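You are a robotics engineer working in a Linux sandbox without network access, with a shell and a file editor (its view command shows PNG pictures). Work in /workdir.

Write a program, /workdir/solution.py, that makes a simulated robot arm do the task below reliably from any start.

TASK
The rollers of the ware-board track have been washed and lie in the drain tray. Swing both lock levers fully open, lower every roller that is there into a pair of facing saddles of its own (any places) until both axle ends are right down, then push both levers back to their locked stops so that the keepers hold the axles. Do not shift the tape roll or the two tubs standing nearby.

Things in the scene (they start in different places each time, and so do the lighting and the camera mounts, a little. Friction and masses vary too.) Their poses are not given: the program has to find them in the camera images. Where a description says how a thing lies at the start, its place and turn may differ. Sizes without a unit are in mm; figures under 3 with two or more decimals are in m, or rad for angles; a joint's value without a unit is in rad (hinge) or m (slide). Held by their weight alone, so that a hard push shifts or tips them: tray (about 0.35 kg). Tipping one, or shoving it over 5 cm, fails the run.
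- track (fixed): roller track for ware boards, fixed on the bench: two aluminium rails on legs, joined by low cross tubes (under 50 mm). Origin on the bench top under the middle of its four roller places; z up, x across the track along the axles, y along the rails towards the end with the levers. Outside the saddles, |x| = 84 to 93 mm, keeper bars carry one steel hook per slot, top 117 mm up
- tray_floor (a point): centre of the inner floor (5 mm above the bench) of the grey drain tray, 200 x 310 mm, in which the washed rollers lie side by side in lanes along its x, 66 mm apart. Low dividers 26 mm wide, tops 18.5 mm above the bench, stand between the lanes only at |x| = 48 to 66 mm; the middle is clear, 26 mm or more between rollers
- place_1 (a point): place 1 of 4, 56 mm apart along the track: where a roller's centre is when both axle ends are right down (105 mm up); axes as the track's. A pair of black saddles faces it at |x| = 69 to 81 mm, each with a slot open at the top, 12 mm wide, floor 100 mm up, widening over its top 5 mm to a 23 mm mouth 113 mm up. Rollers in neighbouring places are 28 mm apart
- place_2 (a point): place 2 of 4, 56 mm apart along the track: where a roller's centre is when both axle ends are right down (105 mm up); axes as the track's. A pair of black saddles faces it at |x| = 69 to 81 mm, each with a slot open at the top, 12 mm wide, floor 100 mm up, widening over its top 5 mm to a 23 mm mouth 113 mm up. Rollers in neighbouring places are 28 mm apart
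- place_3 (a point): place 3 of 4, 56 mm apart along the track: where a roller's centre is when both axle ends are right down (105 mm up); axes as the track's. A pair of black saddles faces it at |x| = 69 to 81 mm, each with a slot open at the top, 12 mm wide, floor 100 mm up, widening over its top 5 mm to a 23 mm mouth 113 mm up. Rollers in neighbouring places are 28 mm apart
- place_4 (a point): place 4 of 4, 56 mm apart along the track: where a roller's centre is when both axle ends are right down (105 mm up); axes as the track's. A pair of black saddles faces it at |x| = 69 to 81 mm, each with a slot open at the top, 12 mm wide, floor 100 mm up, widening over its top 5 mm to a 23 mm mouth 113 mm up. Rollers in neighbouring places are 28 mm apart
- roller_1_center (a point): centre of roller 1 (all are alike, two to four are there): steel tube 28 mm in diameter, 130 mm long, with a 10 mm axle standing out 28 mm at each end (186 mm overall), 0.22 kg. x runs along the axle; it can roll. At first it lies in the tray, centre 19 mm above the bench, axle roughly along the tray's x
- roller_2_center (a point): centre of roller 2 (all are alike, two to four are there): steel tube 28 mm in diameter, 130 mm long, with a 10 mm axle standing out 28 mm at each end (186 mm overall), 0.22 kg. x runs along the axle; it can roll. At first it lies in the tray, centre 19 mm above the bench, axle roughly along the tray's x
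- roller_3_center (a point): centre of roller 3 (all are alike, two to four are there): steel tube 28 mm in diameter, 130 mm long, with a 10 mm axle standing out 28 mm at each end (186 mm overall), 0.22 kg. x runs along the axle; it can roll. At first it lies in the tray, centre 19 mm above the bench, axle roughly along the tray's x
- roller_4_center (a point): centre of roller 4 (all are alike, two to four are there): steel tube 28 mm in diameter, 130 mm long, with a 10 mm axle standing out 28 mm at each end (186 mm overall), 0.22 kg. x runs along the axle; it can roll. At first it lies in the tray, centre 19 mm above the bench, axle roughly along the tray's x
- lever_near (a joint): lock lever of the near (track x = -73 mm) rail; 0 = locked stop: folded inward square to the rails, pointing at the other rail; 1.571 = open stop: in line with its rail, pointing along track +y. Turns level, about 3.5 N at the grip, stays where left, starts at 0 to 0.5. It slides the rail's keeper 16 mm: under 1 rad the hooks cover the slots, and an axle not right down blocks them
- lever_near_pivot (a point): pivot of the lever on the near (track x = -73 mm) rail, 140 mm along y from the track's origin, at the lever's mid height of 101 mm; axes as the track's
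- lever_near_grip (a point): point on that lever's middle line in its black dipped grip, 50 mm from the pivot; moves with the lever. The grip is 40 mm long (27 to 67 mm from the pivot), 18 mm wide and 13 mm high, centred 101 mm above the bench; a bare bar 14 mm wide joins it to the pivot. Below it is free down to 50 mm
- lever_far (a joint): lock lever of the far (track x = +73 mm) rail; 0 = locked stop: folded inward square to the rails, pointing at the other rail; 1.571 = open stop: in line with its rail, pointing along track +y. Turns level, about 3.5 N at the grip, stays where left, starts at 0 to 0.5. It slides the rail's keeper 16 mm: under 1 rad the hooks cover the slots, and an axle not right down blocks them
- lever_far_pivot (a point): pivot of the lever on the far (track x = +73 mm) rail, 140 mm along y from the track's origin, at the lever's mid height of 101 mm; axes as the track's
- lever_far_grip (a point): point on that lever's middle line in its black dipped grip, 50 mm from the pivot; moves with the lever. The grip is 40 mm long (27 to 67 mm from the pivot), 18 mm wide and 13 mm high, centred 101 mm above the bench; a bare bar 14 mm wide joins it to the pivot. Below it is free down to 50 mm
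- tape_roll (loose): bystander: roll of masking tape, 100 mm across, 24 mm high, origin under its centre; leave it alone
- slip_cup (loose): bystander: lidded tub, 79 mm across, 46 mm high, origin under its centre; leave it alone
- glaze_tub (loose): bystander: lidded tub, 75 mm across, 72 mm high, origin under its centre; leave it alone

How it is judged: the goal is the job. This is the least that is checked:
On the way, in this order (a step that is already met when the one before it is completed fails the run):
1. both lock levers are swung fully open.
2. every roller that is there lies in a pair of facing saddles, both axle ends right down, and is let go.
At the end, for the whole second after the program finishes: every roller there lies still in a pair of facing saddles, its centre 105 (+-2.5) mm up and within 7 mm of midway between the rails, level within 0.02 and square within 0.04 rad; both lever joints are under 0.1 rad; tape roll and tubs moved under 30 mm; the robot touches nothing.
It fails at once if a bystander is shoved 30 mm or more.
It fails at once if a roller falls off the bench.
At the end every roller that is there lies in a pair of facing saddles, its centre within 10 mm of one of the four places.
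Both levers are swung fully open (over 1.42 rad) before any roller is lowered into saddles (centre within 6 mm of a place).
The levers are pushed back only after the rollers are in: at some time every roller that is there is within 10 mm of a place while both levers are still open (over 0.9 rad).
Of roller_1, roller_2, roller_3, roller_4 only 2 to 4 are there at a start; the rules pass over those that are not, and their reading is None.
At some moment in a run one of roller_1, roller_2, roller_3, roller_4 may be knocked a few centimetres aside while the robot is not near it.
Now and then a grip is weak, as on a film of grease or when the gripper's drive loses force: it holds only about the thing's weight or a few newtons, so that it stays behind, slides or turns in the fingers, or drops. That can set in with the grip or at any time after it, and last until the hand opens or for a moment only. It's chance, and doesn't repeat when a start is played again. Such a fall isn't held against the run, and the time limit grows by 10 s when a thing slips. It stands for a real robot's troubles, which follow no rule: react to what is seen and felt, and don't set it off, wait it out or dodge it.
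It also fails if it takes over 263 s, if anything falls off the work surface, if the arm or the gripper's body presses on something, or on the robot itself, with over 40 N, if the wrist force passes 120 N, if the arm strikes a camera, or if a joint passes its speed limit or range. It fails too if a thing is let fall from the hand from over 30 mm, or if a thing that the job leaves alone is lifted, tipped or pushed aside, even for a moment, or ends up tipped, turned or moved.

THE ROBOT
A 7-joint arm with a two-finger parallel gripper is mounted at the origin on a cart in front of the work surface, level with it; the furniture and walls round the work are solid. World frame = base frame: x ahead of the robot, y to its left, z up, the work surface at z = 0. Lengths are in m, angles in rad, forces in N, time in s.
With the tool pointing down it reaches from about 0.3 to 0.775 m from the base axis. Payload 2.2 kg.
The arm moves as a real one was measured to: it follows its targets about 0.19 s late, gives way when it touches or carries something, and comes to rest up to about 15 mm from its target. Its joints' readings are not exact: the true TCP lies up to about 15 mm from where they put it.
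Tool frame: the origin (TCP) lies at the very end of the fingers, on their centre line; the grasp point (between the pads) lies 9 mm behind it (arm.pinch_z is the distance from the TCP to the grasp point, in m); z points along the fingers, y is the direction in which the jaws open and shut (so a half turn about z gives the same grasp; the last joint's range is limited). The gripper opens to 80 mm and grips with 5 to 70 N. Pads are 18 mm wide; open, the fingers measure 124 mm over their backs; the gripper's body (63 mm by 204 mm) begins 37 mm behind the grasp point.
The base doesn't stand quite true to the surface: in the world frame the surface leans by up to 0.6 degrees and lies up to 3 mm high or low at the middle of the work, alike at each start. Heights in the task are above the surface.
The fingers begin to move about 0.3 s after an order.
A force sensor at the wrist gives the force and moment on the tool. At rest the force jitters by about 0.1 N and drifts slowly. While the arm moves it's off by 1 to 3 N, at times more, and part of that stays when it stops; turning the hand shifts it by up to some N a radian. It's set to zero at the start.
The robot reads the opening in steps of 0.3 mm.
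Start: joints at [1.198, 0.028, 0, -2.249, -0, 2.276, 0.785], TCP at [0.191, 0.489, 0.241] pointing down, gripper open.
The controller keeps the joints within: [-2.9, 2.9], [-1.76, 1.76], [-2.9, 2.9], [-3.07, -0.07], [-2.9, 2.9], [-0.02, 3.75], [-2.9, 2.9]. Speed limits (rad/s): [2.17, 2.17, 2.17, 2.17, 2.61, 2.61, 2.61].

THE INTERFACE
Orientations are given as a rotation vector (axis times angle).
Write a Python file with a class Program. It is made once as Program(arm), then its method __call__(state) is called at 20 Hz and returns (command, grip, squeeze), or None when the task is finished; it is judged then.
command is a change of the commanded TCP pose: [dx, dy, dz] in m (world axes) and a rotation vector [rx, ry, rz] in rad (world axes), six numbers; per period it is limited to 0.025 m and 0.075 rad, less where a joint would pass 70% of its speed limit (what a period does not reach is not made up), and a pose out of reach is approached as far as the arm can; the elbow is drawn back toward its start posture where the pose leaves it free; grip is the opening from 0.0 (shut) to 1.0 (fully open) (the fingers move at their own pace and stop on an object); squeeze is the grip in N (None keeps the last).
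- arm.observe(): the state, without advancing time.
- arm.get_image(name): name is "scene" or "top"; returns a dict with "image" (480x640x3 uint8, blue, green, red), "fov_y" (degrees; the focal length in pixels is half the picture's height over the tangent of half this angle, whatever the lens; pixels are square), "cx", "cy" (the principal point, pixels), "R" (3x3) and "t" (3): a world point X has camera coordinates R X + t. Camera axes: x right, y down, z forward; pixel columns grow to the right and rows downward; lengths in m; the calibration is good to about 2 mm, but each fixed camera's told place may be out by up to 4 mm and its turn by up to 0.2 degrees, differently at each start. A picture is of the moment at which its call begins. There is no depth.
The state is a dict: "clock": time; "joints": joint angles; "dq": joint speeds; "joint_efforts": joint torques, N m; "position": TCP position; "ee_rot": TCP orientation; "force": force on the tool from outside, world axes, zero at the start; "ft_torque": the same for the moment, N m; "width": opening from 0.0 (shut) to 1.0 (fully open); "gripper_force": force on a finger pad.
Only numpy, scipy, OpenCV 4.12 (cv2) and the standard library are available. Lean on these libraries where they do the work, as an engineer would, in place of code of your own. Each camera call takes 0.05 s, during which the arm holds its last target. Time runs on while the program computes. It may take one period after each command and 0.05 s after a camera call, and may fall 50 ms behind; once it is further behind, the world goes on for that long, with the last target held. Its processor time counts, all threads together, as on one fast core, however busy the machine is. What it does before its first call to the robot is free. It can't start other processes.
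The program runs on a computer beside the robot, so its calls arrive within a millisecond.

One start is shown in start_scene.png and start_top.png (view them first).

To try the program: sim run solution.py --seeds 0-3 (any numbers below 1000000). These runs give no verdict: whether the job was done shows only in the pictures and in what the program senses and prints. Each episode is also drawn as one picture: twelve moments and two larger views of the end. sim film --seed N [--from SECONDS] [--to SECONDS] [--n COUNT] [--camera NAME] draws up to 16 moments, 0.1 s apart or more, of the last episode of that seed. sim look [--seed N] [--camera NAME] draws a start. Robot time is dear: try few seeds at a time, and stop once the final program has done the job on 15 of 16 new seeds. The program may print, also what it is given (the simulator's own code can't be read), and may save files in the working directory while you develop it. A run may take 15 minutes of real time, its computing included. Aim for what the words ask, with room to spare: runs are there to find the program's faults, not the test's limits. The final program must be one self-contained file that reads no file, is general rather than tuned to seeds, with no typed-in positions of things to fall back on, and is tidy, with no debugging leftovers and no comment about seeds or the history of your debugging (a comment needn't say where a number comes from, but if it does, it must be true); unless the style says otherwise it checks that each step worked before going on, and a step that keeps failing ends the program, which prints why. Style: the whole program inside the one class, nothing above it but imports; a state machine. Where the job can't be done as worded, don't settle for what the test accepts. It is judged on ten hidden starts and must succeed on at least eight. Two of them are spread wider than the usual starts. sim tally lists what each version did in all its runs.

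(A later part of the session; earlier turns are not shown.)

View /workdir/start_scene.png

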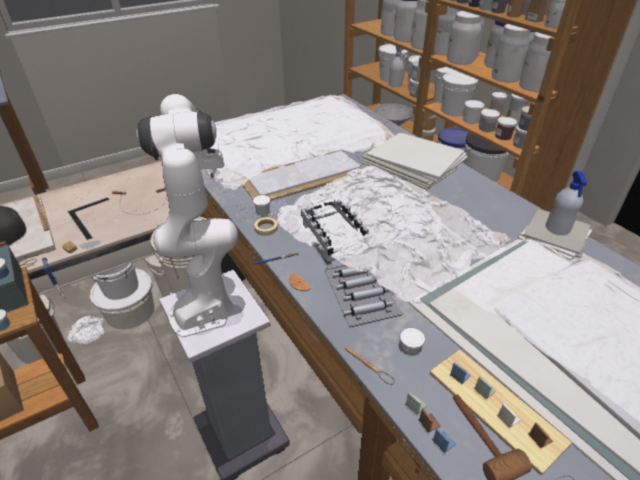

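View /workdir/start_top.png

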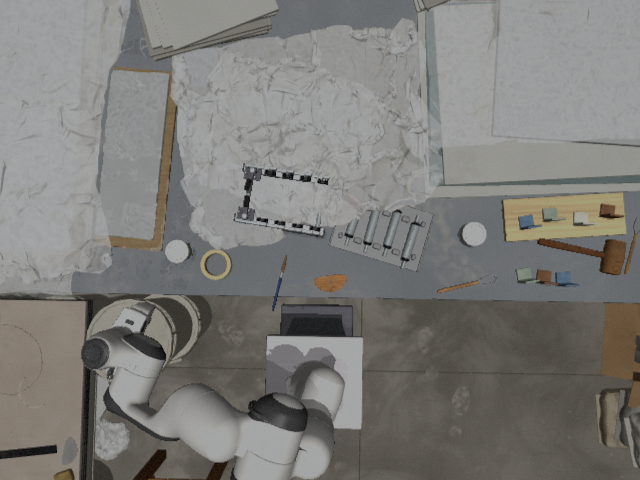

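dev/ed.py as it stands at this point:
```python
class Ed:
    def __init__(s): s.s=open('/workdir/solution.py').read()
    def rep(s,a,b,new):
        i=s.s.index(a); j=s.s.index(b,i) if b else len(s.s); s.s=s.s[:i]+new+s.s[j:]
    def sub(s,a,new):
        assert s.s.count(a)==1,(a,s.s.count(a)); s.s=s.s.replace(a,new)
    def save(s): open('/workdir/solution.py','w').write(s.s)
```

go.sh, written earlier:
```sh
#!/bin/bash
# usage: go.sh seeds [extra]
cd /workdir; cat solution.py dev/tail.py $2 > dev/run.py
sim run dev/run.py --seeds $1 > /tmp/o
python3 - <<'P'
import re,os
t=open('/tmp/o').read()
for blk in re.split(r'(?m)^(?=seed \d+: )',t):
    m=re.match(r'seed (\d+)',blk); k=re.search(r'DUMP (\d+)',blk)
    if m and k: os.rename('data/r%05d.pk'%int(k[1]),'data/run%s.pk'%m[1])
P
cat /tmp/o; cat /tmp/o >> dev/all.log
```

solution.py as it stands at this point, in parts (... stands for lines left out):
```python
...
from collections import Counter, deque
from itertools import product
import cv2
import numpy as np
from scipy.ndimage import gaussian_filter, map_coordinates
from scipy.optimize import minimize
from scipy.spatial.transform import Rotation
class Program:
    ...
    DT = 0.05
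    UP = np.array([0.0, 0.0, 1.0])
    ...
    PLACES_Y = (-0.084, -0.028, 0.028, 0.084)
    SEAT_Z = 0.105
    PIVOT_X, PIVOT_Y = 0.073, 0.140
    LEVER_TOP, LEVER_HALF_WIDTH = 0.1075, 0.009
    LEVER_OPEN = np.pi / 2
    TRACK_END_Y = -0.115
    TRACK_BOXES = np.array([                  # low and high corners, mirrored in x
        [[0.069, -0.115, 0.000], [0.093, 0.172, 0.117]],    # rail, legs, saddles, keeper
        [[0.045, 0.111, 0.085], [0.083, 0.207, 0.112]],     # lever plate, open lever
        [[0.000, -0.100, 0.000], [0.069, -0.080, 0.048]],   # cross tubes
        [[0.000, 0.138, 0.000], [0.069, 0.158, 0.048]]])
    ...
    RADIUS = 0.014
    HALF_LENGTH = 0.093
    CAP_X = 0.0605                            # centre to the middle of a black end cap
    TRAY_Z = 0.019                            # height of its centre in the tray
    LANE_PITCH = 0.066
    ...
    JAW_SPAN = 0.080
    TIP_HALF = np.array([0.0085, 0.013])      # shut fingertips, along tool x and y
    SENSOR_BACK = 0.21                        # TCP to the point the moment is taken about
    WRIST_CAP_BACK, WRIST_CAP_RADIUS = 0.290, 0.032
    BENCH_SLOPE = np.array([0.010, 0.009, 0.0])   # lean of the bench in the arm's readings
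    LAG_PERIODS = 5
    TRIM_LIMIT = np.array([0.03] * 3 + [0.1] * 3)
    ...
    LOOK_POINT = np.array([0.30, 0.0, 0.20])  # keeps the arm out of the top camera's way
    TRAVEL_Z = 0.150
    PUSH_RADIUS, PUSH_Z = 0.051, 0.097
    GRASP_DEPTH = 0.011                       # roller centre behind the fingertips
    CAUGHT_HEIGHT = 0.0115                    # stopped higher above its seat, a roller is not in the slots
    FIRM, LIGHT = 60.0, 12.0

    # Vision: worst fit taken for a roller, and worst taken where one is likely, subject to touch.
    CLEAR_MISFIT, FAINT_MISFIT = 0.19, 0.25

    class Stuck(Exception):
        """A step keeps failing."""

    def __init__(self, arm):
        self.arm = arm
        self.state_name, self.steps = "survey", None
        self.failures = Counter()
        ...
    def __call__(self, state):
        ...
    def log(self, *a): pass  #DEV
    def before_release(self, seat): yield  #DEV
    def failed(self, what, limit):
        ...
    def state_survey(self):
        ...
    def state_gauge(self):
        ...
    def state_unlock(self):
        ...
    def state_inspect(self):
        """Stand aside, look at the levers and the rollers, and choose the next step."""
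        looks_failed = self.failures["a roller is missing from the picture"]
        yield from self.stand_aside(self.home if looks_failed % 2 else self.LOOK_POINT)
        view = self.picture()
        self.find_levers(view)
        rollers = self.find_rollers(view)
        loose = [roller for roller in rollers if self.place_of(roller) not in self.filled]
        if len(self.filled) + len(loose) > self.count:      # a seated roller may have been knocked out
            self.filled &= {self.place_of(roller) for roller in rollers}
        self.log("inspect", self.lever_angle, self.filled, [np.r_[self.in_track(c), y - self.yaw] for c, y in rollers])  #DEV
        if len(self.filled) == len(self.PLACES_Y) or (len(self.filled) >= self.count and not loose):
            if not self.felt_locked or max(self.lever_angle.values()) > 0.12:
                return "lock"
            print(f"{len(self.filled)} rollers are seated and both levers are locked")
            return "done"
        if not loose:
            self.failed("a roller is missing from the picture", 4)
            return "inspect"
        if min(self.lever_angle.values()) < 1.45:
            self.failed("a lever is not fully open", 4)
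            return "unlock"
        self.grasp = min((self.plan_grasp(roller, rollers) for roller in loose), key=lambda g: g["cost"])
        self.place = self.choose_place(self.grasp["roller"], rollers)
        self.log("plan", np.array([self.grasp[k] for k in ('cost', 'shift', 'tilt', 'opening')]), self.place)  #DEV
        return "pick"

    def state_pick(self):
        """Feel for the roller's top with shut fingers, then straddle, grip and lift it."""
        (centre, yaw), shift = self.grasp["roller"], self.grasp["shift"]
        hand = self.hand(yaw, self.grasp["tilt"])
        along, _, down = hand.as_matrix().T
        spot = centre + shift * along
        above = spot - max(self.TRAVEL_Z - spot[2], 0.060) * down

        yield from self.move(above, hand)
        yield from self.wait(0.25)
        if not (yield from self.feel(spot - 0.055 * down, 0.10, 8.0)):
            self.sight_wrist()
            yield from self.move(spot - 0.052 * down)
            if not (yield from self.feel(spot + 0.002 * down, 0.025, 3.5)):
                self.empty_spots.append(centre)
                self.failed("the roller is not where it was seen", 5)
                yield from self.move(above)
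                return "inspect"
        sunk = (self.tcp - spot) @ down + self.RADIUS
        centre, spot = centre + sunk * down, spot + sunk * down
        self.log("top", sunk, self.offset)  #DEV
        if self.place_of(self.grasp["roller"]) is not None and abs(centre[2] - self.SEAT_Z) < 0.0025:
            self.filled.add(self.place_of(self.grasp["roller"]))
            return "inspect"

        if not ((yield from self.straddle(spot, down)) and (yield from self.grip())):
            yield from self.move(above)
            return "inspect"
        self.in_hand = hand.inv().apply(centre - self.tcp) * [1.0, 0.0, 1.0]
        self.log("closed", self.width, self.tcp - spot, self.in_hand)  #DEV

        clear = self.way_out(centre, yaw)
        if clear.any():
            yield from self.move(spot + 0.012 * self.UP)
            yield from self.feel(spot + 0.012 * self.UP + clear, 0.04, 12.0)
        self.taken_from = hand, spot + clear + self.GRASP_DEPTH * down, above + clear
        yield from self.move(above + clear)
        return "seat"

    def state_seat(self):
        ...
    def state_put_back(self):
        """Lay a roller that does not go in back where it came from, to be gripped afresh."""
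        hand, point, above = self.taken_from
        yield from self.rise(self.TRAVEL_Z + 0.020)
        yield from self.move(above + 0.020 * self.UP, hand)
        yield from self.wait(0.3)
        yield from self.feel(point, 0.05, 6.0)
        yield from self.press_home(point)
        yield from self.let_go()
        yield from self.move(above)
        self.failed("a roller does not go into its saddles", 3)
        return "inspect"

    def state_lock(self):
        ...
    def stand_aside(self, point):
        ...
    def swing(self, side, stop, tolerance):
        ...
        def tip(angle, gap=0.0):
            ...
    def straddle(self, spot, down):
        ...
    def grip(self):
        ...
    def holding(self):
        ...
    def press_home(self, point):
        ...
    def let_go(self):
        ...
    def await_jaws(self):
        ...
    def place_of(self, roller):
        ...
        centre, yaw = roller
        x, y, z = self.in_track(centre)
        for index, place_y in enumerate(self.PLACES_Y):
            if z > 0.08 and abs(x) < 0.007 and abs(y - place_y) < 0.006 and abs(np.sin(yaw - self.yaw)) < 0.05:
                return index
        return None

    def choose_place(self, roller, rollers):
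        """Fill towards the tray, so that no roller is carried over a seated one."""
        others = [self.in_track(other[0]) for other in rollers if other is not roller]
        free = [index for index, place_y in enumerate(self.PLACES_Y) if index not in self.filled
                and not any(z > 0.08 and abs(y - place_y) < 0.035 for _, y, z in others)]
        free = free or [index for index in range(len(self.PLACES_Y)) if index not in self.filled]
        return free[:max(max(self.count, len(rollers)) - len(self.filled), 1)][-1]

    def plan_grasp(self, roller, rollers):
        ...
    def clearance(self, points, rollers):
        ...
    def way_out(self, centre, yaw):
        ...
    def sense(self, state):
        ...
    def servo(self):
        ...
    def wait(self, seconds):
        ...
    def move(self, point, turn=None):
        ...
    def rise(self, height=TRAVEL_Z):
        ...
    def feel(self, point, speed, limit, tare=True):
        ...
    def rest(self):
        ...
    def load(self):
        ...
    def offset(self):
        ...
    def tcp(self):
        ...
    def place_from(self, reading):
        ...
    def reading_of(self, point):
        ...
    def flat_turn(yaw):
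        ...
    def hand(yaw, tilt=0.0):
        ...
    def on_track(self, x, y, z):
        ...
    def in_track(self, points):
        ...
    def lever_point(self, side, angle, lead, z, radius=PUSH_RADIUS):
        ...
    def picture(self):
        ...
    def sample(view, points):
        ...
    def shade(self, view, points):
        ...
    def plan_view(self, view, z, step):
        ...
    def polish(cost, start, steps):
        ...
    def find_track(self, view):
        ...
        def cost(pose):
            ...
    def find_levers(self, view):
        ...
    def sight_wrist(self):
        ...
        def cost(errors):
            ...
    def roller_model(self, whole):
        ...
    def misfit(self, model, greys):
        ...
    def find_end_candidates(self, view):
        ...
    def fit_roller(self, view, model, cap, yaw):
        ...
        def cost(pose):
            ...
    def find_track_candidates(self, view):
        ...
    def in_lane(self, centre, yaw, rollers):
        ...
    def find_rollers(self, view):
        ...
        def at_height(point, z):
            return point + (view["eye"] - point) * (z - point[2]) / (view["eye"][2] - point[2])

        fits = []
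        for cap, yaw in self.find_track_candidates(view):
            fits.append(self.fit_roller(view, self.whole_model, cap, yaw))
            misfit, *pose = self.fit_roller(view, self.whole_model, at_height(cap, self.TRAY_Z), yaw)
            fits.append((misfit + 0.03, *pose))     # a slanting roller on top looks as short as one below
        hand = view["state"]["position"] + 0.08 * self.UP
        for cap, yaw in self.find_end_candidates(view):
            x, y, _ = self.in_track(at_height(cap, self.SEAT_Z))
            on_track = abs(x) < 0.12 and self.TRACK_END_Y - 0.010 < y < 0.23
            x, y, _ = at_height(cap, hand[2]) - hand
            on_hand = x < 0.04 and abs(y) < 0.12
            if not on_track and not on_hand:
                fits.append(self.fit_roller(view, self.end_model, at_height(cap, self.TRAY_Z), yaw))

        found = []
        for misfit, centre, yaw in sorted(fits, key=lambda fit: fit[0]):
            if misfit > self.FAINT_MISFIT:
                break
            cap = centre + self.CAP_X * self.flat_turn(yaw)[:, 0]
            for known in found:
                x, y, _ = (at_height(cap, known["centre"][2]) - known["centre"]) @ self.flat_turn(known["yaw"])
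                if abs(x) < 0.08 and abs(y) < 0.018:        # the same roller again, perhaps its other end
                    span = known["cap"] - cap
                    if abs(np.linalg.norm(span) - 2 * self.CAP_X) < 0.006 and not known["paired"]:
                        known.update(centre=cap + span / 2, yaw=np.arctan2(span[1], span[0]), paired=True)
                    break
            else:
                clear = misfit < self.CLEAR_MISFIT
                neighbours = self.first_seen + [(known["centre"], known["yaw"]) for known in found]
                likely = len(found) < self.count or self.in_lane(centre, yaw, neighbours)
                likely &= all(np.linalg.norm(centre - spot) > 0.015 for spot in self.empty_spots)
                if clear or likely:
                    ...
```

```bash
cd /workdir/dev; python3 - <<'E'
from ed import Ed
e=Ed()
e.rep('        if not loose:\n            self.failed("a roller is missing','        self.log("plan"','''        if loose and min(self.lever_angle.values()) < 1.45:
            self.failed("a lever is not fully open", 4)
            return "unlock"
        self.groping = not loose
        if self.groping:
            self.failed(self.MISSING, 8)
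            lanes = [roller for roller in self.first_seen if not self.felt_empty(roller[0])]
            if not lanes or self.failures[self.MISSING] == 1:
                return "inspect"
            loose = [max(lanes, key=lambda roller: roller[0][0])]
        self.grasp = min((self.plan_grasp(roller, rollers) for roller in loose), key=lambda plan: plan["cost"])
        self.place = self.choose_place(self.grasp["roller"], rollers)
''')
e.sub('''        looks_failed = self.failures["a roller is missing from the picture"]
        yield from self.stand_aside(self.home if looks_failed % 2 else self.LOOK_POINT)''','''        yield from self.stand_aside(self.home if self.failures[self.MISSING] == 1 else self.LOOK_POINT)''')
e.sub('''        """Stand aside, look at the levers and the rollers, and choose the next step."""''','''        """Stand aside, look at the levers and the rollers, and choose the next step.

        If a roller is missing, look again with the arm elsewhere; then grope for it in the
        tray's lanes, since the far side of the tray may be covered.
        """''')
e.sub('''    class Stuck''','''    MISSING = "a roller is missing from the picture"

    class Stuck''')
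e.sub('''        self.taken_from = hand, spot + clear + self.GRASP_DEPTH * down, above + clear
        yield from self.move(above + clear)
        return "seat"''','''        if self.groping:
            yield from self.move(spot + 0.025 * self.UP)
            clear = -0.040 * np.sign(along[0]) * along      # towards the robot, into view
        self.put_back_pose = hand, spot + clear + self.GRASP_DEPTH * down, above + clear
        yield from self.move(above + clear)
        return "put_back" if self.groping else "seat"''')
e.sub('hand, point, above = self.taken_from','hand, point, above = self.put_back_pose')
e.sub('''        """Lay a roller that does not go in back where it came from, to be gripped afresh."""''','''        """Lay down a roller that does not go in, or was found by touch alone, to be gripped afresh."""''')
e.sub('''        self.failed("a roller does not go into its saddles", 3)''','''        if not self.groping:
            self.failed("a roller does not go into its saddles", 3)''')
e.sub('''                likely &= all(np.linalg.norm(centre - spot) > 0.015 for spot in self.empty_spots)
                if clear or likely:''','''                if clear or (likely and not self.felt_empty(centre)):''')
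e.sub('''    def choose_place''','''    def felt_empty(self, centre):
        return any(np.linalg.norm(centre - spot) < 0.015 for spot in self.empty_spots)

    def choose_place''')
e.sub('self.failed("the roller is not where it was seen", 5)','self.failed("no roller was felt where it was expected", 7)')
e.save()
E
cat > hide.py <<'E'
    # staged: push the farthest roller under the sheet first
    def state_pick(s):
        if not hasattr(s,'hid'):
            s.hid=1; s.grasp=s.plan_grasp(max(s.first_seen,key=lambda r:r[0][0]),[])
            r=yield from super().state_pick()
            h,p,a=s.put_back_pose; d=.05*h.as_matrix()[:,0]; s.put_back_pose=h,p+d,a+d; s.log('STAGED hide'); return 'put_back'
        return (yield from super().state_pick())
E
cd ..; F='swing\|straddle 0.011\|closed'; dev/go.sh 20 dev/fault.py | grep -v 'straddle 0.011\|closed' | cut -c1-260; dev/go.sh 337 dev/hide.py | grep -v "$F" | cut -c1-260; dev/go.sh 272,190,249,203 | grep -v "$F" | cut -c1-260
```

```text
seed 20: ran (148.39 s, 7.84 s of it while the program computed)
  peaks (forces smoothed over 0.04 s; joint_speed as a share of its limit): {'wrist_N': 15.83, 'joint_speed': 0.54}
  printed:
    0.1 track [0.5633 0.034  0.    ] 0.0091 {-1: 0.21999999999999983, 1: 0.14999999999999988} 3
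    9.9 swing -1 0.0 -0.0029 [-0.0233  0.1591  0.0955] [ 3.2954 11.4191 -4.9548] [ 0.     0.    -0.002]
    16.1 swing -1 1.5708 0.0068 [-0.0487  0.1911  0.096 ] [11.5534  6.6307 -6.8698] [ 0.0009 -0.0028 -0.002 ]
    22.8 swing 1 1.5708 -0.0006 [0.0561 0.1901 0.0968] [-10.9865  -0.1321   1.7235] [-0.0053 -0.0054 -0.0021]
    25.4 inspect {-1: 1.5499999999999992, 1: 1.589999999999999} set() [array([-0.0883, -0.244 ,  0.019 , -0.079 ]), array([-0.0969, -0.3808,  0.019 , -0.0145]), array([-0.0897, -0.4449,  0.019 , -0.0545])]
    25.4 plan [6.5056 0.     0.     0.046 ] 2
    25.4 STAGED off-centre
    30.8 top 0.0001 [-0.0056  0.004   0.002 ]
    38.4 seat [0.0018 0.0004 0.0144] [-1.3706  0.7424  5.0389] [ 0.0363  0.4366 -0.1125]
    40.4 seat [-0.0005  0.0002  0.012 ] [-0.6448 -0.6622  4.6503] [0.0326 0.4424 0.0196]
    43.4 seat [ 0.0004 -0.0006  0.0064] [-0.6568 -0.9928  6.3601] [0.0962 0.2602 0.0769]
    44.5 pressed [ 0.0007 -0.0006  0.0061]
    45.2 s: a roller was not felt right down in its saddles; trying again
    47.2 inspect {-1: 1.5499999999999992, 1: 1.589999999999999} set() [array([-0.0171,  0.0286,  0.105 , -0.0276]), array([-0.097 , -0.3808,  0.019 , -0.0153]), array([-0.0897, -0.4448,  0.019 , -0.0537])]
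    47.2 plan [-97.2456   0.       0.       0.046 ] 2
    51.6 top -0.0108 [-0.0087  0.001   0.002 ]
    54.1 straddle 0.0109 [ 0.0001  0.0002 -0.0109] [-0.1192  0.2118 -0.0573]
    55.3 STAGED put back
    61.0 s: a roller does not go into its saddles; trying again
    62.4 inspect {-1: 1.5599999999999992, 1: 1.589999999999999} set() [array([-0.0969, -0.3808,  0.019 , -0.0154]), array([-0.0897, -0.4448,  0.019 , -0.0525]), array([-0.0156,  0.0283,  0.105 , -0.0095])]
    62.4 plan [-97.2536   0.       0.       0.046 ] 2
    66.6 top -0.0106 [-0.009   0.0009  0.002 ]
    74.2 seat [ 0.0018 -0.0002  0.0045] [-1.0993 -0.2855  6.1815] [ 0.0605 -0.3654  0.0012]
    75.8 pressed [ 0.0002 -0.0004  0.0002]
    78.5 inspect {-1: 1.5499999999999992, 1: 1.589999999999999} {2} [array([-0.0008,  0.027 ,  0.105 ,  0.0011]), array([-0.0969, -0.3803,  0.019 , -0.023 ]), array([-0.0897, -0.445 ,  0.019 , -0.0524])]
    78.5 plan [9.822 0.    0.    0.046] 1
    84.2 top -0.0003 [-0.0038  0.0045  0.002 ]
    92.7 seat [ 0.0011 -0.0001 -0.0007] [-0.5271 -0.5042  1.208 ] [ 0.075  -0.1023  0.0195]
    95.4 inspect {-1: 1.5499999999999992, 1: 1.589999999999999} {1, 2} [array([-0.0008,  0.027 ,  0.105 ,  0.001 ]), array([ 0.0019, -0.029 ,  0.105 , -0.0093]), array([-0.0897, -0.4455,  0.019 , -0.0439])]
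    95.4 plan [11.3709  0.      0.      0.046 ] 0
    101.4 top -0.0009 [-0.0027  0.0047  0.002 ]
    105.4 STAGED hung
    111.0 [ 0.0021 -0.0001  0.0092]
    113.5 inspect {-1: 1.5499999999999992, 1: 1.589999999999999} {1, 2} [array([ 0.002 , -0.0295,  0.105 , -0.0155]), array([-0.0008,  0.0269,  0.105 ,  0.0009]), array([ 0.0091, -0.0859,  0.105 , -0.0153])]
    113.5 plan [-96.6002   0.       0.       0.046 ] 0
    117.8 top -0.0101 [-0.0073  0.0022  0.002 ]
    125.3 seat [0.0005 0.     0.0044] [-1.4915  0.4042  7.5655] [ 0.0032  0.6647 -0.02  ]
    126.7 pressed [-0.0003  0.0001 -0.0003]
    129.3 inspect {-1: 1.5499999999999992, 1: 1.589999999999999} {0, 1, 2} [array([-0.0004, -0.0855,  0.105 , -0.0079]), array([-0.0008,  0.0269,  0.105 ,  0.0006]), array([ 0.002 , -0.0293,  0.105 , -0.0137])]
    136.7 swing -1 0.0 -0.0006 [-0.0223  0.1614  0.0966] [-2.0005 10.9039  0.4127] [-0.0059 -0.0056 -0.002 ]
    143.5 swing 1 0.0 -0.0005 [0.022  0.1615 0.0978] [-5.229  11.6848  3.9082] [-0.0057 -0.0062 -0.002 ]
    146.1 inspect {-1: -5.551115123125783e-17, 1: -5.551115123125783e-17} {0, 1, 2} [array([-0.0004, -0.0857,  0.105 , -0.0076]), array([ 0.002 , -0.0293,  0.105 , -0.0131]), array([-0.0008,  0.0269,  0.105 ,  0.0015])]
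    3 rollers are seated and both levers are locked
    DUMP 19597
seed 20 drawn, picture: /workdir/pics/film_51_20.png
1 run
seed 337: ran (133.99 s, 6.69 s of it while the program computed)
  peaks (forces smoothed over 0.04 s; joint_speed as a share of its limit): {'wrist_N': 16.5, 'joint_speed': 0.54}
  printed:
    0.1 track [0.4521 0.1352 0.    ] 0.1293 {-1: -5.551115123125783e-17, 1: 0.4099999999999998} 3
    24.4 inspect {-1: 1.5499999999999992, 1: 1.589999999999999} set() [array([ 0.0678, -0.4319,  0.019 ,  0.2888]), array([ 0.0517, -0.299 ,  0.019 ,  0.2637]), array([ 0.0205, -0.2358,  0.019 ,  0.2333])]
    24.4 plan [5.9361 0.     0.     0.046 ] 2
    30.3 top -0.0005 [-0.0029  0.0043  0.002 ]
    32.9 straddle 0.0109 [-0.0007  0.0002 -0.0109] [ 0.3345 -0.1076  0.0638]
    34.4 STAGED hide
    41.5 s: a roller does not go into its saddles; trying again
    43.5 inspect {-1: 1.5499999999999992, 1: 1.589999999999999} set() [array([ 0.0541, -0.3011,  0.019 ,  0.2657]), array([ 0.0228, -0.2384,  0.019 ,  0.233 ])]
    43.5 plan [6.0071 0.     0.     0.046 ] 2
    48.6 top 0.0006 [-0.0052  0.0029  0.002 ]
    56.9 seat [ 0.0013 -0.     -0.0004] [-0.1482  0.2726  0.7222] [-0.0542 -0.0362  0.0042]
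    59.5 inspect {-1: 1.5599999999999992, 1: 1.589999999999999} {2} [array([ 0.003 ,  0.0295,  0.105 , -0.0061]), array([ 0.054 , -0.3013,  0.019 ,  0.2638])]
    59.5 plan [7.6668 0.     0.     0.046 ] 1
    64.8 top 0.0001 [-0.0043  0.0037  0.002 ]
    73.1 seat [ 0.0017  0.0004 -0.0002] [-0.2167 -0.071   0.7839] [ 0.0196 -0.0333  0.0085]
    75.5 inspect {-1: 1.5499999999999992, 1: 1.599999999999999} {1, 2} [array([ 0.0039, -0.0264,  0.105 , -0.0184]), array([ 0.0031,  0.0296,  0.105 , -0.0065])]
    75.5 s: a roller is missing from the picture; trying again
    78.5 inspect {-1: 1.5599999999999992, 1: 1.599999999999999} {1, 2} [array([ 0.0039, -0.0264,  0.105 , -0.018 ]), array([ 0.0031,  0.0295,  0.105 , -0.0057])]
    78.5 s: a roller is missing from the picture; trying again
    78.5 plan [10.9394  0.      0.      0.046 ] 0
    85.9 top -0.0004 [-0.0028  0.0046  0.002 ]
    98.8 inspect {-1: 1.5599999999999992, 1: 1.599999999999999} {1, 2} [array([ 0.0031,  0.0297,  0.105 , -0.0055]), array([ 0.0039, -0.0264,  0.105 , -0.0173]), array([ 0.0835, -0.4316,  0.019 ,  0.2915])]
    98.8 plan [11.0008  0.      0.      0.046 ] 0
    104.5 top -0.0003 [-0.0029  0.0042  0.002 ]
    113.0 seat [ 0.0012  0.0004 -0.0004] [-0.2822 -0.3115  1.3657] [ 0.0979 -0.0694  0.0112]
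    115.4 inspect {-1: 1.5499999999999992, 1: 1.599999999999999} {0, 1, 2} [array([ 0.0018, -0.0833,  0.105 , -0.0092]), array([ 0.0039, -0.0265,  0.105 , -0.0189]), array([ 0.0031,  0.0296,  0.105 , -0.006 ])]
    131.9 inspect {-1: -0.020000000000000046, 1: 0.029999999999999943} {0, 1, 2} [array([ 0.0018, -0.0832,  0.105 , -0.0099]), array([ 0.0039, -0.0265,  0.105 , -0.0197]), array([ 0.0031,  0.0296,  0.105 , -0.0056])]
    3 rollers are seated and both levers are locked
    DUMP 38974
seed 337 drawn, picture: /workdir/pics/film_52_337.png
1 run
seed 272: ran (103.87 s, 5.37 s of it while the program computed)
  peaks (forces smoothed over 0.04 s; joint_speed as a share of its limit): {'wrist_N': 17.26, 'joint_speed': 0.55}
  printed:
    0.1 track [0.5372 0.0988 0.    ] 0.0587 {-1: 0.059999999999999915, 1: 0.2999999999999998} 2
    24.6 inspect {-1: 1.5499999999999992, 1: 1.5799999999999992} set() [array([-0.0569, -0.1928,  0.019 ,  0.4633]), array([-0.0218, -0.2508,  0.019 ,  0.4998]), array([ 0.0351, -0.3618,  0.019 ,  0.5555])]
    24.6 plan [6.3102 0.     0.     0.046 ] 2
    29.9 top 0.0003 [-0.0059  0.0118  0.002 ]
    38.1 seat [ 0.0013  0.0001 -0.0006] [-1.8548 -0.4222  4.1045] [ 0.0713 -0.1066  0.0114]
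    40.7 inspect {-1: 1.5499999999999992, 1: 1.5799999999999992} {2} [array([-0.0569, -0.1928,  0.019 ,  0.4647]), array([ 0.0048,  0.0274,  0.105 , -0.0084]), array([ 0.0351, -0.3618,  0.019 ,  0.5545])]
    40.7 plan [ 7.8476 -0.035   0.      0.046 ] 1
    46.0 top 0.0008 [-0.0063  0.0114  0.002 ]
    48.1 straddle 0.0002 [-0.0044  0.0009 -0.0002] [-5.9387  2.325  16.3065]
    49.6 straddle 0.0016 [-0.0005 -0.0001 -0.0016] [-2.7665  1.3761  8.9846]
    49.6 s: the fingers were stopped above the roller's middle; trying again
    51.7 inspect {-1: 1.5499999999999992, 1: 1.5799999999999992} {2} [array([ 0.0048,  0.029 ,  0.105 , -0.0007]), array([-0.0537, -0.196 ,  0.019 ,  0.4736]), array([ 0.0371, -0.3632,  0.019 ,  0.5335])]
    51.7 plan [9.1391 0.     0.     0.046 ] 1
    57.4 top -0.0001 [-0.0045  0.0125  0.002 ]
    65.7 seat [0.0009 0.0008 0.0009] [ 0.1927  0.0179 -0.1296] [0.0595 0.0688 0.0283]
    68.3 inspect {-1: 1.5499999999999992, 1: 1.5799999999999992} {1, 2} [array([ 0.0049,  0.0289,  0.105 , -0.0003]), array([ 0.0043, -0.0285,  0.105 , -0.0083]), array([-0.0536, -0.1959,  0.019 ,  0.4696])]
    68.3 plan [11.8249 -0.035   0.1     0.046 ] 0
    73.5 top -0.0001 [-0.0051  0.0114  0.0028]
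    75.6 straddle -0.0015 [-0.003   0.0017  0.0018] [-2.9752  1.1139  8.0296]
    77.4 straddle 0.008 [-0.0033  0.003  -0.0076] [0.8854 0.7146 1.0468]
    82.6 seat [ 0.0011  0.0013 -0.0005] [0.0694 0.7414 1.0764] [ 0.0039  0.0072 -0.0558]
    85.1 inspect {-1: 1.5499999999999992, 1: 1.5799999999999992} {0, 1, 2} [array([ 0.0048,  0.029 ,  0.105 , -0.0009]), array([ 0.0043, -0.0285,  0.105 , -0.0072]), array([ 0.0035, -0.0844,  0.105 ,  0.0085])]
    101.7 inspect {-1: -5.551115123125783e-17, 1: -5.551115123125783e-17} {0, 1, 2} [array([ 0.0048,  0.0289,  0.105 , -0.0014]), array([ 0.0044, -0.0285,  0.105 , -0.008 ]), array([ 0.0035, -0.0845,  0.105 ,  0.0067])]
    3 rollers are seated and both levers are locked
    DUMP 98655
seed 190: ran (112.74 s, 5.29 s of it while the program computed)
  peaks (forces smoothed over 0.04 s; joint_speed as a share of its limit): {'wrist_N': 15.96, 'joint_speed': 0.56}
  printed:
    0.1 track [0.5718 0.1232 0.    ] 0.046 {-1: 0.44999999999999973, 1: 0.2999999999999998} 4
    25.7 inspect {-1: 1.5499999999999992, 1: 1.5699999999999992} set() [array([-0.0147, -0.327 ,  0.019 ,  0.223 ]), array([-0.0407, -0.2682,  0.019 ,  0.2089]), array([ 0.0028, -0.39  ,  0.019 ,  0.2603]), array([-0.0407, -0.2027,  0.019 ,  0.2321])]
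    25.7 plan [6.1914 0.035  0.     0.046 ] 3
    31.2 top 0.0007 [-0.001   0.0092  0.0017]
    38.8 seat [ 0.0026 -0.0007  0.0156] [-1.2701 -0.9137  3.9386] [ 0.0753 -0.0601 -0.0146]
    41.4 seat [ 0.0012  0.0002 -0.0005] [-0.0063  0.2867  0.5143] [-0.0478 -0.0004  0.0353]
    44.3 inspect {-1: 1.5499999999999992, 1: 1.5699999999999992} {3} [array([-0.0133, -0.3266,  0.019 ,  0.2098]), array([ 0.0029, -0.3906,  0.019 ,  0.2396]), array([-0.0384, -0.2671,  0.019 ,  0.199 ]), array([0.0013, 0.0856, 0.105 , 0.003 ])]
    44.3 plan [6.7633 0.     0.     0.046 ] 2
    49.8 top 0.0005 [-0.0001  0.0095  0.0017]
    58.0 seat [ 0.0011  0.0001 -0.0007] [-3.1114 -0.3026  4.7543] [ 0.0352 -0.1478  0.0251]
    60.8 inspect {-1: 1.5499999999999992, 1: 1.5699999999999992} {2, 3} [array([ 0.004 ,  0.0276,  0.105 , -0.0165]), array([-0.0134, -0.3264,  0.019 ,  0.2119]), array([ 0.0028, -0.3905,  0.019 ,  0.2412]), array([0.0014, 0.0859, 0.105 , 0.004 ])]
    60.8 plan [8.1814 0.     0.     0.046 ] 1
    66.3 top 0.0001 [0.0009 0.0099 0.0017]
    74.6 seat [ 0.0013  0.0006 -0.0005] [-0.3486  0.2298  1.4811] [ 0.054  -0.0507  0.0371]
    77.3 inspect {-1: 1.5499999999999992, 1: 1.5699999999999992} {1, 2, 3} [array([ 0.0034, -0.0285,  0.105 , -0.0173]), array([ 0.0039,  0.0277,  0.105 , -0.0175]), array([ 0.0029, -0.3906,  0.019 ,  0.2392]), array([0.0014, 0.0859, 0.105 , 0.004 ])]
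    77.3 plan [9.7767 0.     0.     0.046 ] 0
    83.0 top -0.0 [0.0014 0.01   0.0017]
    91.3 seat [0.0014 0.0006 0.001 ] [-0.7139  0.4779  1.2683] [ 0.006  -0.1205  0.0447]
    94.0 inspect {-1: 1.5499999999999992, 1: 1.5699999999999992} {0, 1, 2, 3} [array([ 0.0034, -0.0284,  0.105 , -0.0173]), array([ 0.0039,  0.0277,  0.105 , -0.0162]), array([ 0.0028, -0.0845,  0.105 , -0.018 ]), array([0.0015, 0.0859, 0.105 , 0.0038])]
    110.7 inspect {-1: 0.029999999999999943, 1: 0.019999999999999934} {0, 1, 2, 3} [array([ 0.0034, -0.0285,  0.105 , -0.0165]), array([ 0.0039,  0.0277,  0.105 , -0.0172]), array([ 0.0028, -0.0845,  0.105 , -0.0185]), array([0.0015, 0.0858, 0.105 , 0.0021])]
    4 rollers are seated and both levers are locked
    DUMP 20484
seed 249: ran (144.41 s, 7.36 s of it while the program computed)
  peaks (forces smoothed over 0.04 s; joint_speed as a share of its limit): {'wrist_N': 14.72, 'joint_speed': 0.53}
  printed:
    0.1 track [ 0.5344 -0.0479  0.    ] -0.1382 {-1: 0.35999999999999976, 1: 0.32999999999999974} 2
    25.2 inspect {-1: 1.5499999999999992, 1: 1.589999999999999} set() [array([-0.0353, -0.2608,  0.019 ,  0.2431]), array([-0.0699, -0.1992,  0.019 ,  0.2339])]
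    25.2 plan [6.5954 0.     0.     0.046 ] 1
    30.8 top -0.0007 [-0.0042  0.0078  0.0022]
    39.1 seat [ 0.001  -0.0001  0.0056] [0.0473 0.3665 1.0915] [-0.0017  0.0458  0.0278]
    40.2 pressed [ 0.001  -0.0002  0.0054]
    40.9 s: a roller was not felt right down in its saddles; trying again
    42.8 inspect {-1: 1.5499999999999992, 1: 1.589999999999999} set() [array([-0.0701, -0.1918,  0.019 ,  0.2126]), array([ 0.0027, -0.0271,  0.105 , -0.0131])]
    42.8 plan [-97.2881   0.       0.       0.046 ] 1
    47.4 top 0.0001 [-0.007   0.0061  0.0022]
    49.1 inspect {-1: 1.5499999999999992, 1: 1.589999999999999} {1} [array([-0.07  , -0.1917,  0.019 ,  0.2133]), array([ 0.0036, -0.0271,  0.105 , -0.0146])]
    49.1 plan [15.1744 -0.035   0.      0.046 ] 0
    54.3 top -0.0001 [-0.0047  0.0071  0.0022]
    56.4 straddle 0.0003 [-0.0037  0.002  -0.0003] [-8.2253  5.5991 23.9488]
    57.8 straddle 0.0006 [-0.0002  0.     -0.0006] [-1.4296  1.3487 11.0703]
    57.8 s: the fingers were stopped above the roller's middle; trying again
    60.0 inspect {-1: 1.5499999999999992, 1: 1.589999999999999} {1} [array([-0.0683, -0.1928,  0.019 ,  0.2054]), array([ 0.0036, -0.027 ,  0.105 , -0.0138])]
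    60.0 plan [17.5364  0.      0.      0.046 ] 0
    63.8 top -0.0369 [-0.0055  0.0074  0.0022]
    65.5 straddle -0.0134 [-0.0019  0.0005  0.0134] [-1.9055  2.308  13.8162]
    67.0 straddle -0.0135 [-0.0026  0.0009  0.0135] [-0.9234  0.2213  6.1672]
    67.0 s: the fingers were stopped above the roller's middle; trying again
    69.1 inspect {-1: 1.5499999999999992, 1: 1.589999999999999} {1} [array([-0.0683, -0.1928,  0.019 ,  0.2057]), array([ 0.0036, -0.027 ,  0.105 , -0.0138])]
    69.1 plan [20.2717  0.03    0.1     0.046 ] 0
    74.2 top -0.0004 [-0.0048  0.0077  0.0028]
    76.1 straddle -0.0094 [-0.0039 -0.0014  0.0093] [-1.8113  0.2513 10.1568]
    77.5 straddle -0.0097 [-0.0004 -0.0015  0.0096] [-1.6802 -1.4973 22.7609]
    77.5 s: the fingers were stopped above the roller's middle; trying again
    79.8 inspect {-1: 1.5499999999999992, 1: 1.589999999999999} {1} [array([-0.0674, -0.1931,  0.019 ,  0.2113]), array([ 0.0037, -0.0271,  0.105 , -0.0145])]
    79.8 plan [20.3841  0.      0.      0.046 ] 0
    83.6 top -0.0366 [-0.0052  0.0071  0.0022]
    85.3 straddle -0.0138 [-0.0021  0.0006  0.0138] [-0.0645  0.941   6.9022]
    86.7 straddle -0.0138 [-0.0022  0.0007  0.0138] [-2.1547 -2.3823 14.31  ]
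    86.7 s: the fingers were stopped above the roller's middle; trying again
    88.8 inspect {-1: 1.5499999999999992, 1: 1.589999999999999} {1} [array([-0.0673, -0.193 ,  0.019 ,  0.2091]), array([ 0.0036, -0.0271,  0.105 , -0.0153])]
    88.8 plan [20.6857 -0.035   0.1     0.046 ] 0
    93.8 top -0.0004 [-0.0042  0.0077  0.0028]
    95.8 straddle -0.0032 [-0.0045  0.0025  0.0035] [-3.4729  1.9064  8.6021]
    97.3 straddle -0.002 [-0.0002  0.0002  0.002 ] [-3.22    1.2522  9.1759]
    97.3 s: the fingers were stopped above the roller's middle; trying again
    99.6 inspect {-1: 1.5499999999999992, 1: 1.589999999999999} {1} [array([-0.0655, -0.1942,  0.019 ,  0.2082]), array([ 0.0037, -0.027 ,  0.105 , -0.0138])]
    99.6 plan [23.0399  0.03    0.      0.046 ] 0
    104.1 top -0.0224 [-0.0053  0.0072  0.0022]
    108.7 s: the jaws did not close on a roller; trying again
    110.9 inspect {-1: 1.5499999999999992, 1: 1.589999999999999} {1} [array([-0.0655, -0.1934,  0.019 ,  0.2037]), array([ 0.0037, -0.0271,  0.105 , -0.0152])]
    110.9 plan [23.9184  0.03    0.      0.046 ] 0
    116.0 top 0.0001 [-0.0056  0.0071  0.0022]
    123.8 seat [ 0.0009 -0.0004  0.    ] [-1.3693 -0.2572  2.6898] [ 0.087  -0.0646  0.0015]
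    126.5 inspect {-1: 1.5499999999999992, 1: 1.589999999999999} {0, 1} [array([ 0.0016, -0.0829,  0.105 , -0.0052]), array([ 0.0036, -0.0271,  0.105 , -0.0149])]
    142.5 inspect {-1: 0.019999999999999934, 1: 0.029999999999999943} {0, 1} [array([ 0.0016, -0.0829,  0.105 , -0.0067]), array([ 0.0036, -0.0271,  0.105 , -0.0139])]
    2 rollers are seated and both levers are locked
    DUMP 33657
seed 203: ran (112.92 s, 6.52 s of it while the program computed)
  peaks (forces smoothed over 0.04 s; joint_speed as a share of its limit): {'wrist_N': 17.15, 'joint_speed': 0.54}
  printed:
    0.1 track [0.5666 0.1045 0.    ] -0.0764 {-1: 0.49999999999999967, 1: 0.039999999999999925} 3
    26.3 inspect {-1: 1.5299999999999991, 1: 1.619999999999999} set() [array([-0.0436, -0.3326,  0.019 , -0.0419]), array([-0.0479, -0.3973,  0.019 , -0.0774]), array([-0.0703, -0.206 ,  0.019 , -0.0512]), array([-0.0452, -0.2699,  0.019 , -0.0535])]
    26.3 plan [6.8592 0.     0.     0.046 ] 3
    31.9 top 0.0006 [-0.005   0.015   0.0017]
    40.5 seat [ 0.0011  0.0004 -0.0008] [-0.5942 -0.3214  4.162 ] [-0.0039  0.0052 -0.0107]
    43.3 inspect {-1: 1.5299999999999991, 1: 1.599999999999999} {3} [array([-0.0478, -0.3973,  0.019 , -0.0785]), array([-0.0436, -0.3326,  0.019 , -0.0414]), array([0.0036, 0.0858, 0.105 , 0.0047]), array([-0.0704, -0.2066,  0.019 , -0.0575])]
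    43.3 plan [7.3322 0.035  0.     0.046 ] 2
    48.9 top 0.001 [-0.0064  0.0142  0.0017]
    57.8 seat [ 0.001  -0.0001 -0.0011] [-2.7356 -1.0554  7.8119] [-0.0004  0.0484  0.6419]
    60.6 inspect {-1: 1.5199999999999991, 1: 1.599999999999999} {2, 3} [array([-0.0479, -0.3973,  0.019 , -0.078 ]), array([-0.0436, -0.3326,  0.019 , -0.041 ]), array([0.0036, 0.0859, 0.105 , 0.0058]), array([ 0.0033,  0.0295,  0.105 , -0.0117])]
    60.6 plan [8.4004 0.     0.     0.046 ] 1
    66.3 top 0.0004 [-0.0038  0.0156  0.0017]
    74.6 seat [ 0.0013  0.0005 -0.001 ] [-0.689   0.2195  2.5577] [-0.0286 -0.1025  0.0204]
    77.2 inspect {-1: 1.5299999999999991, 1: 1.599999999999999} {1, 2, 3} [array([-0.0479, -0.3972,  0.019 , -0.0776]), array([0.0036, 0.0858, 0.105 , 0.004 ]), array([ 0.0052, -0.0271,  0.105 ,  0.0028]), array([ 0.0033,  0.0295,  0.105 , -0.0135])]
    77.2 plan [10.0124  0.      0.      0.046 ] 0
    82.9 top 0.0 [-0.0026  0.0161  0.0017]
    91.3 seat [0.0016 0.0015 0.002 ] [-0.7618  0.4176  2.8401] [ 0.0465 -0.0845  0.0691]
    93.9 inspect {-1: 1.5299999999999991, 1: 1.599999999999999} {0, 1, 2, 3} [array([ 0.0052, -0.0273,  0.105 ,  0.0027]), array([0.0037, 0.0859, 0.105 , 0.0046]), array([ 0.0039, -0.0826,  0.105 , -0.0097]), array([ 0.0033,  0.0295,  0.105 , -0.0139])]
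    110.8 inspect {-1: 0.039999999999999925, 1: 0.00999999999999994} {0, 1, 2, 3} [array([ 0.0051, -0.0273,  0.105 ,  0.0024]), array([0.0036, 0.0859, 0.105 , 0.0038]), array([ 0.0039, -0.0826,  0.105 , -0.0114]), array([ 0.0033,  0.0294,  0.105 , -0.0151])]
    4 rollers are seated and both levers are locked
    DUMP 54
seed 190 drawn, picture: /workdir/pics/film_56_190.png
seed 203 drawn, picture: /workdir/pics/film_56_203.png
seed 249 drawn, picture: /workdir/pics/film_56_249.png
seed 272 drawn, picture: /workdir/pics/film_56_272.png
4 run
```

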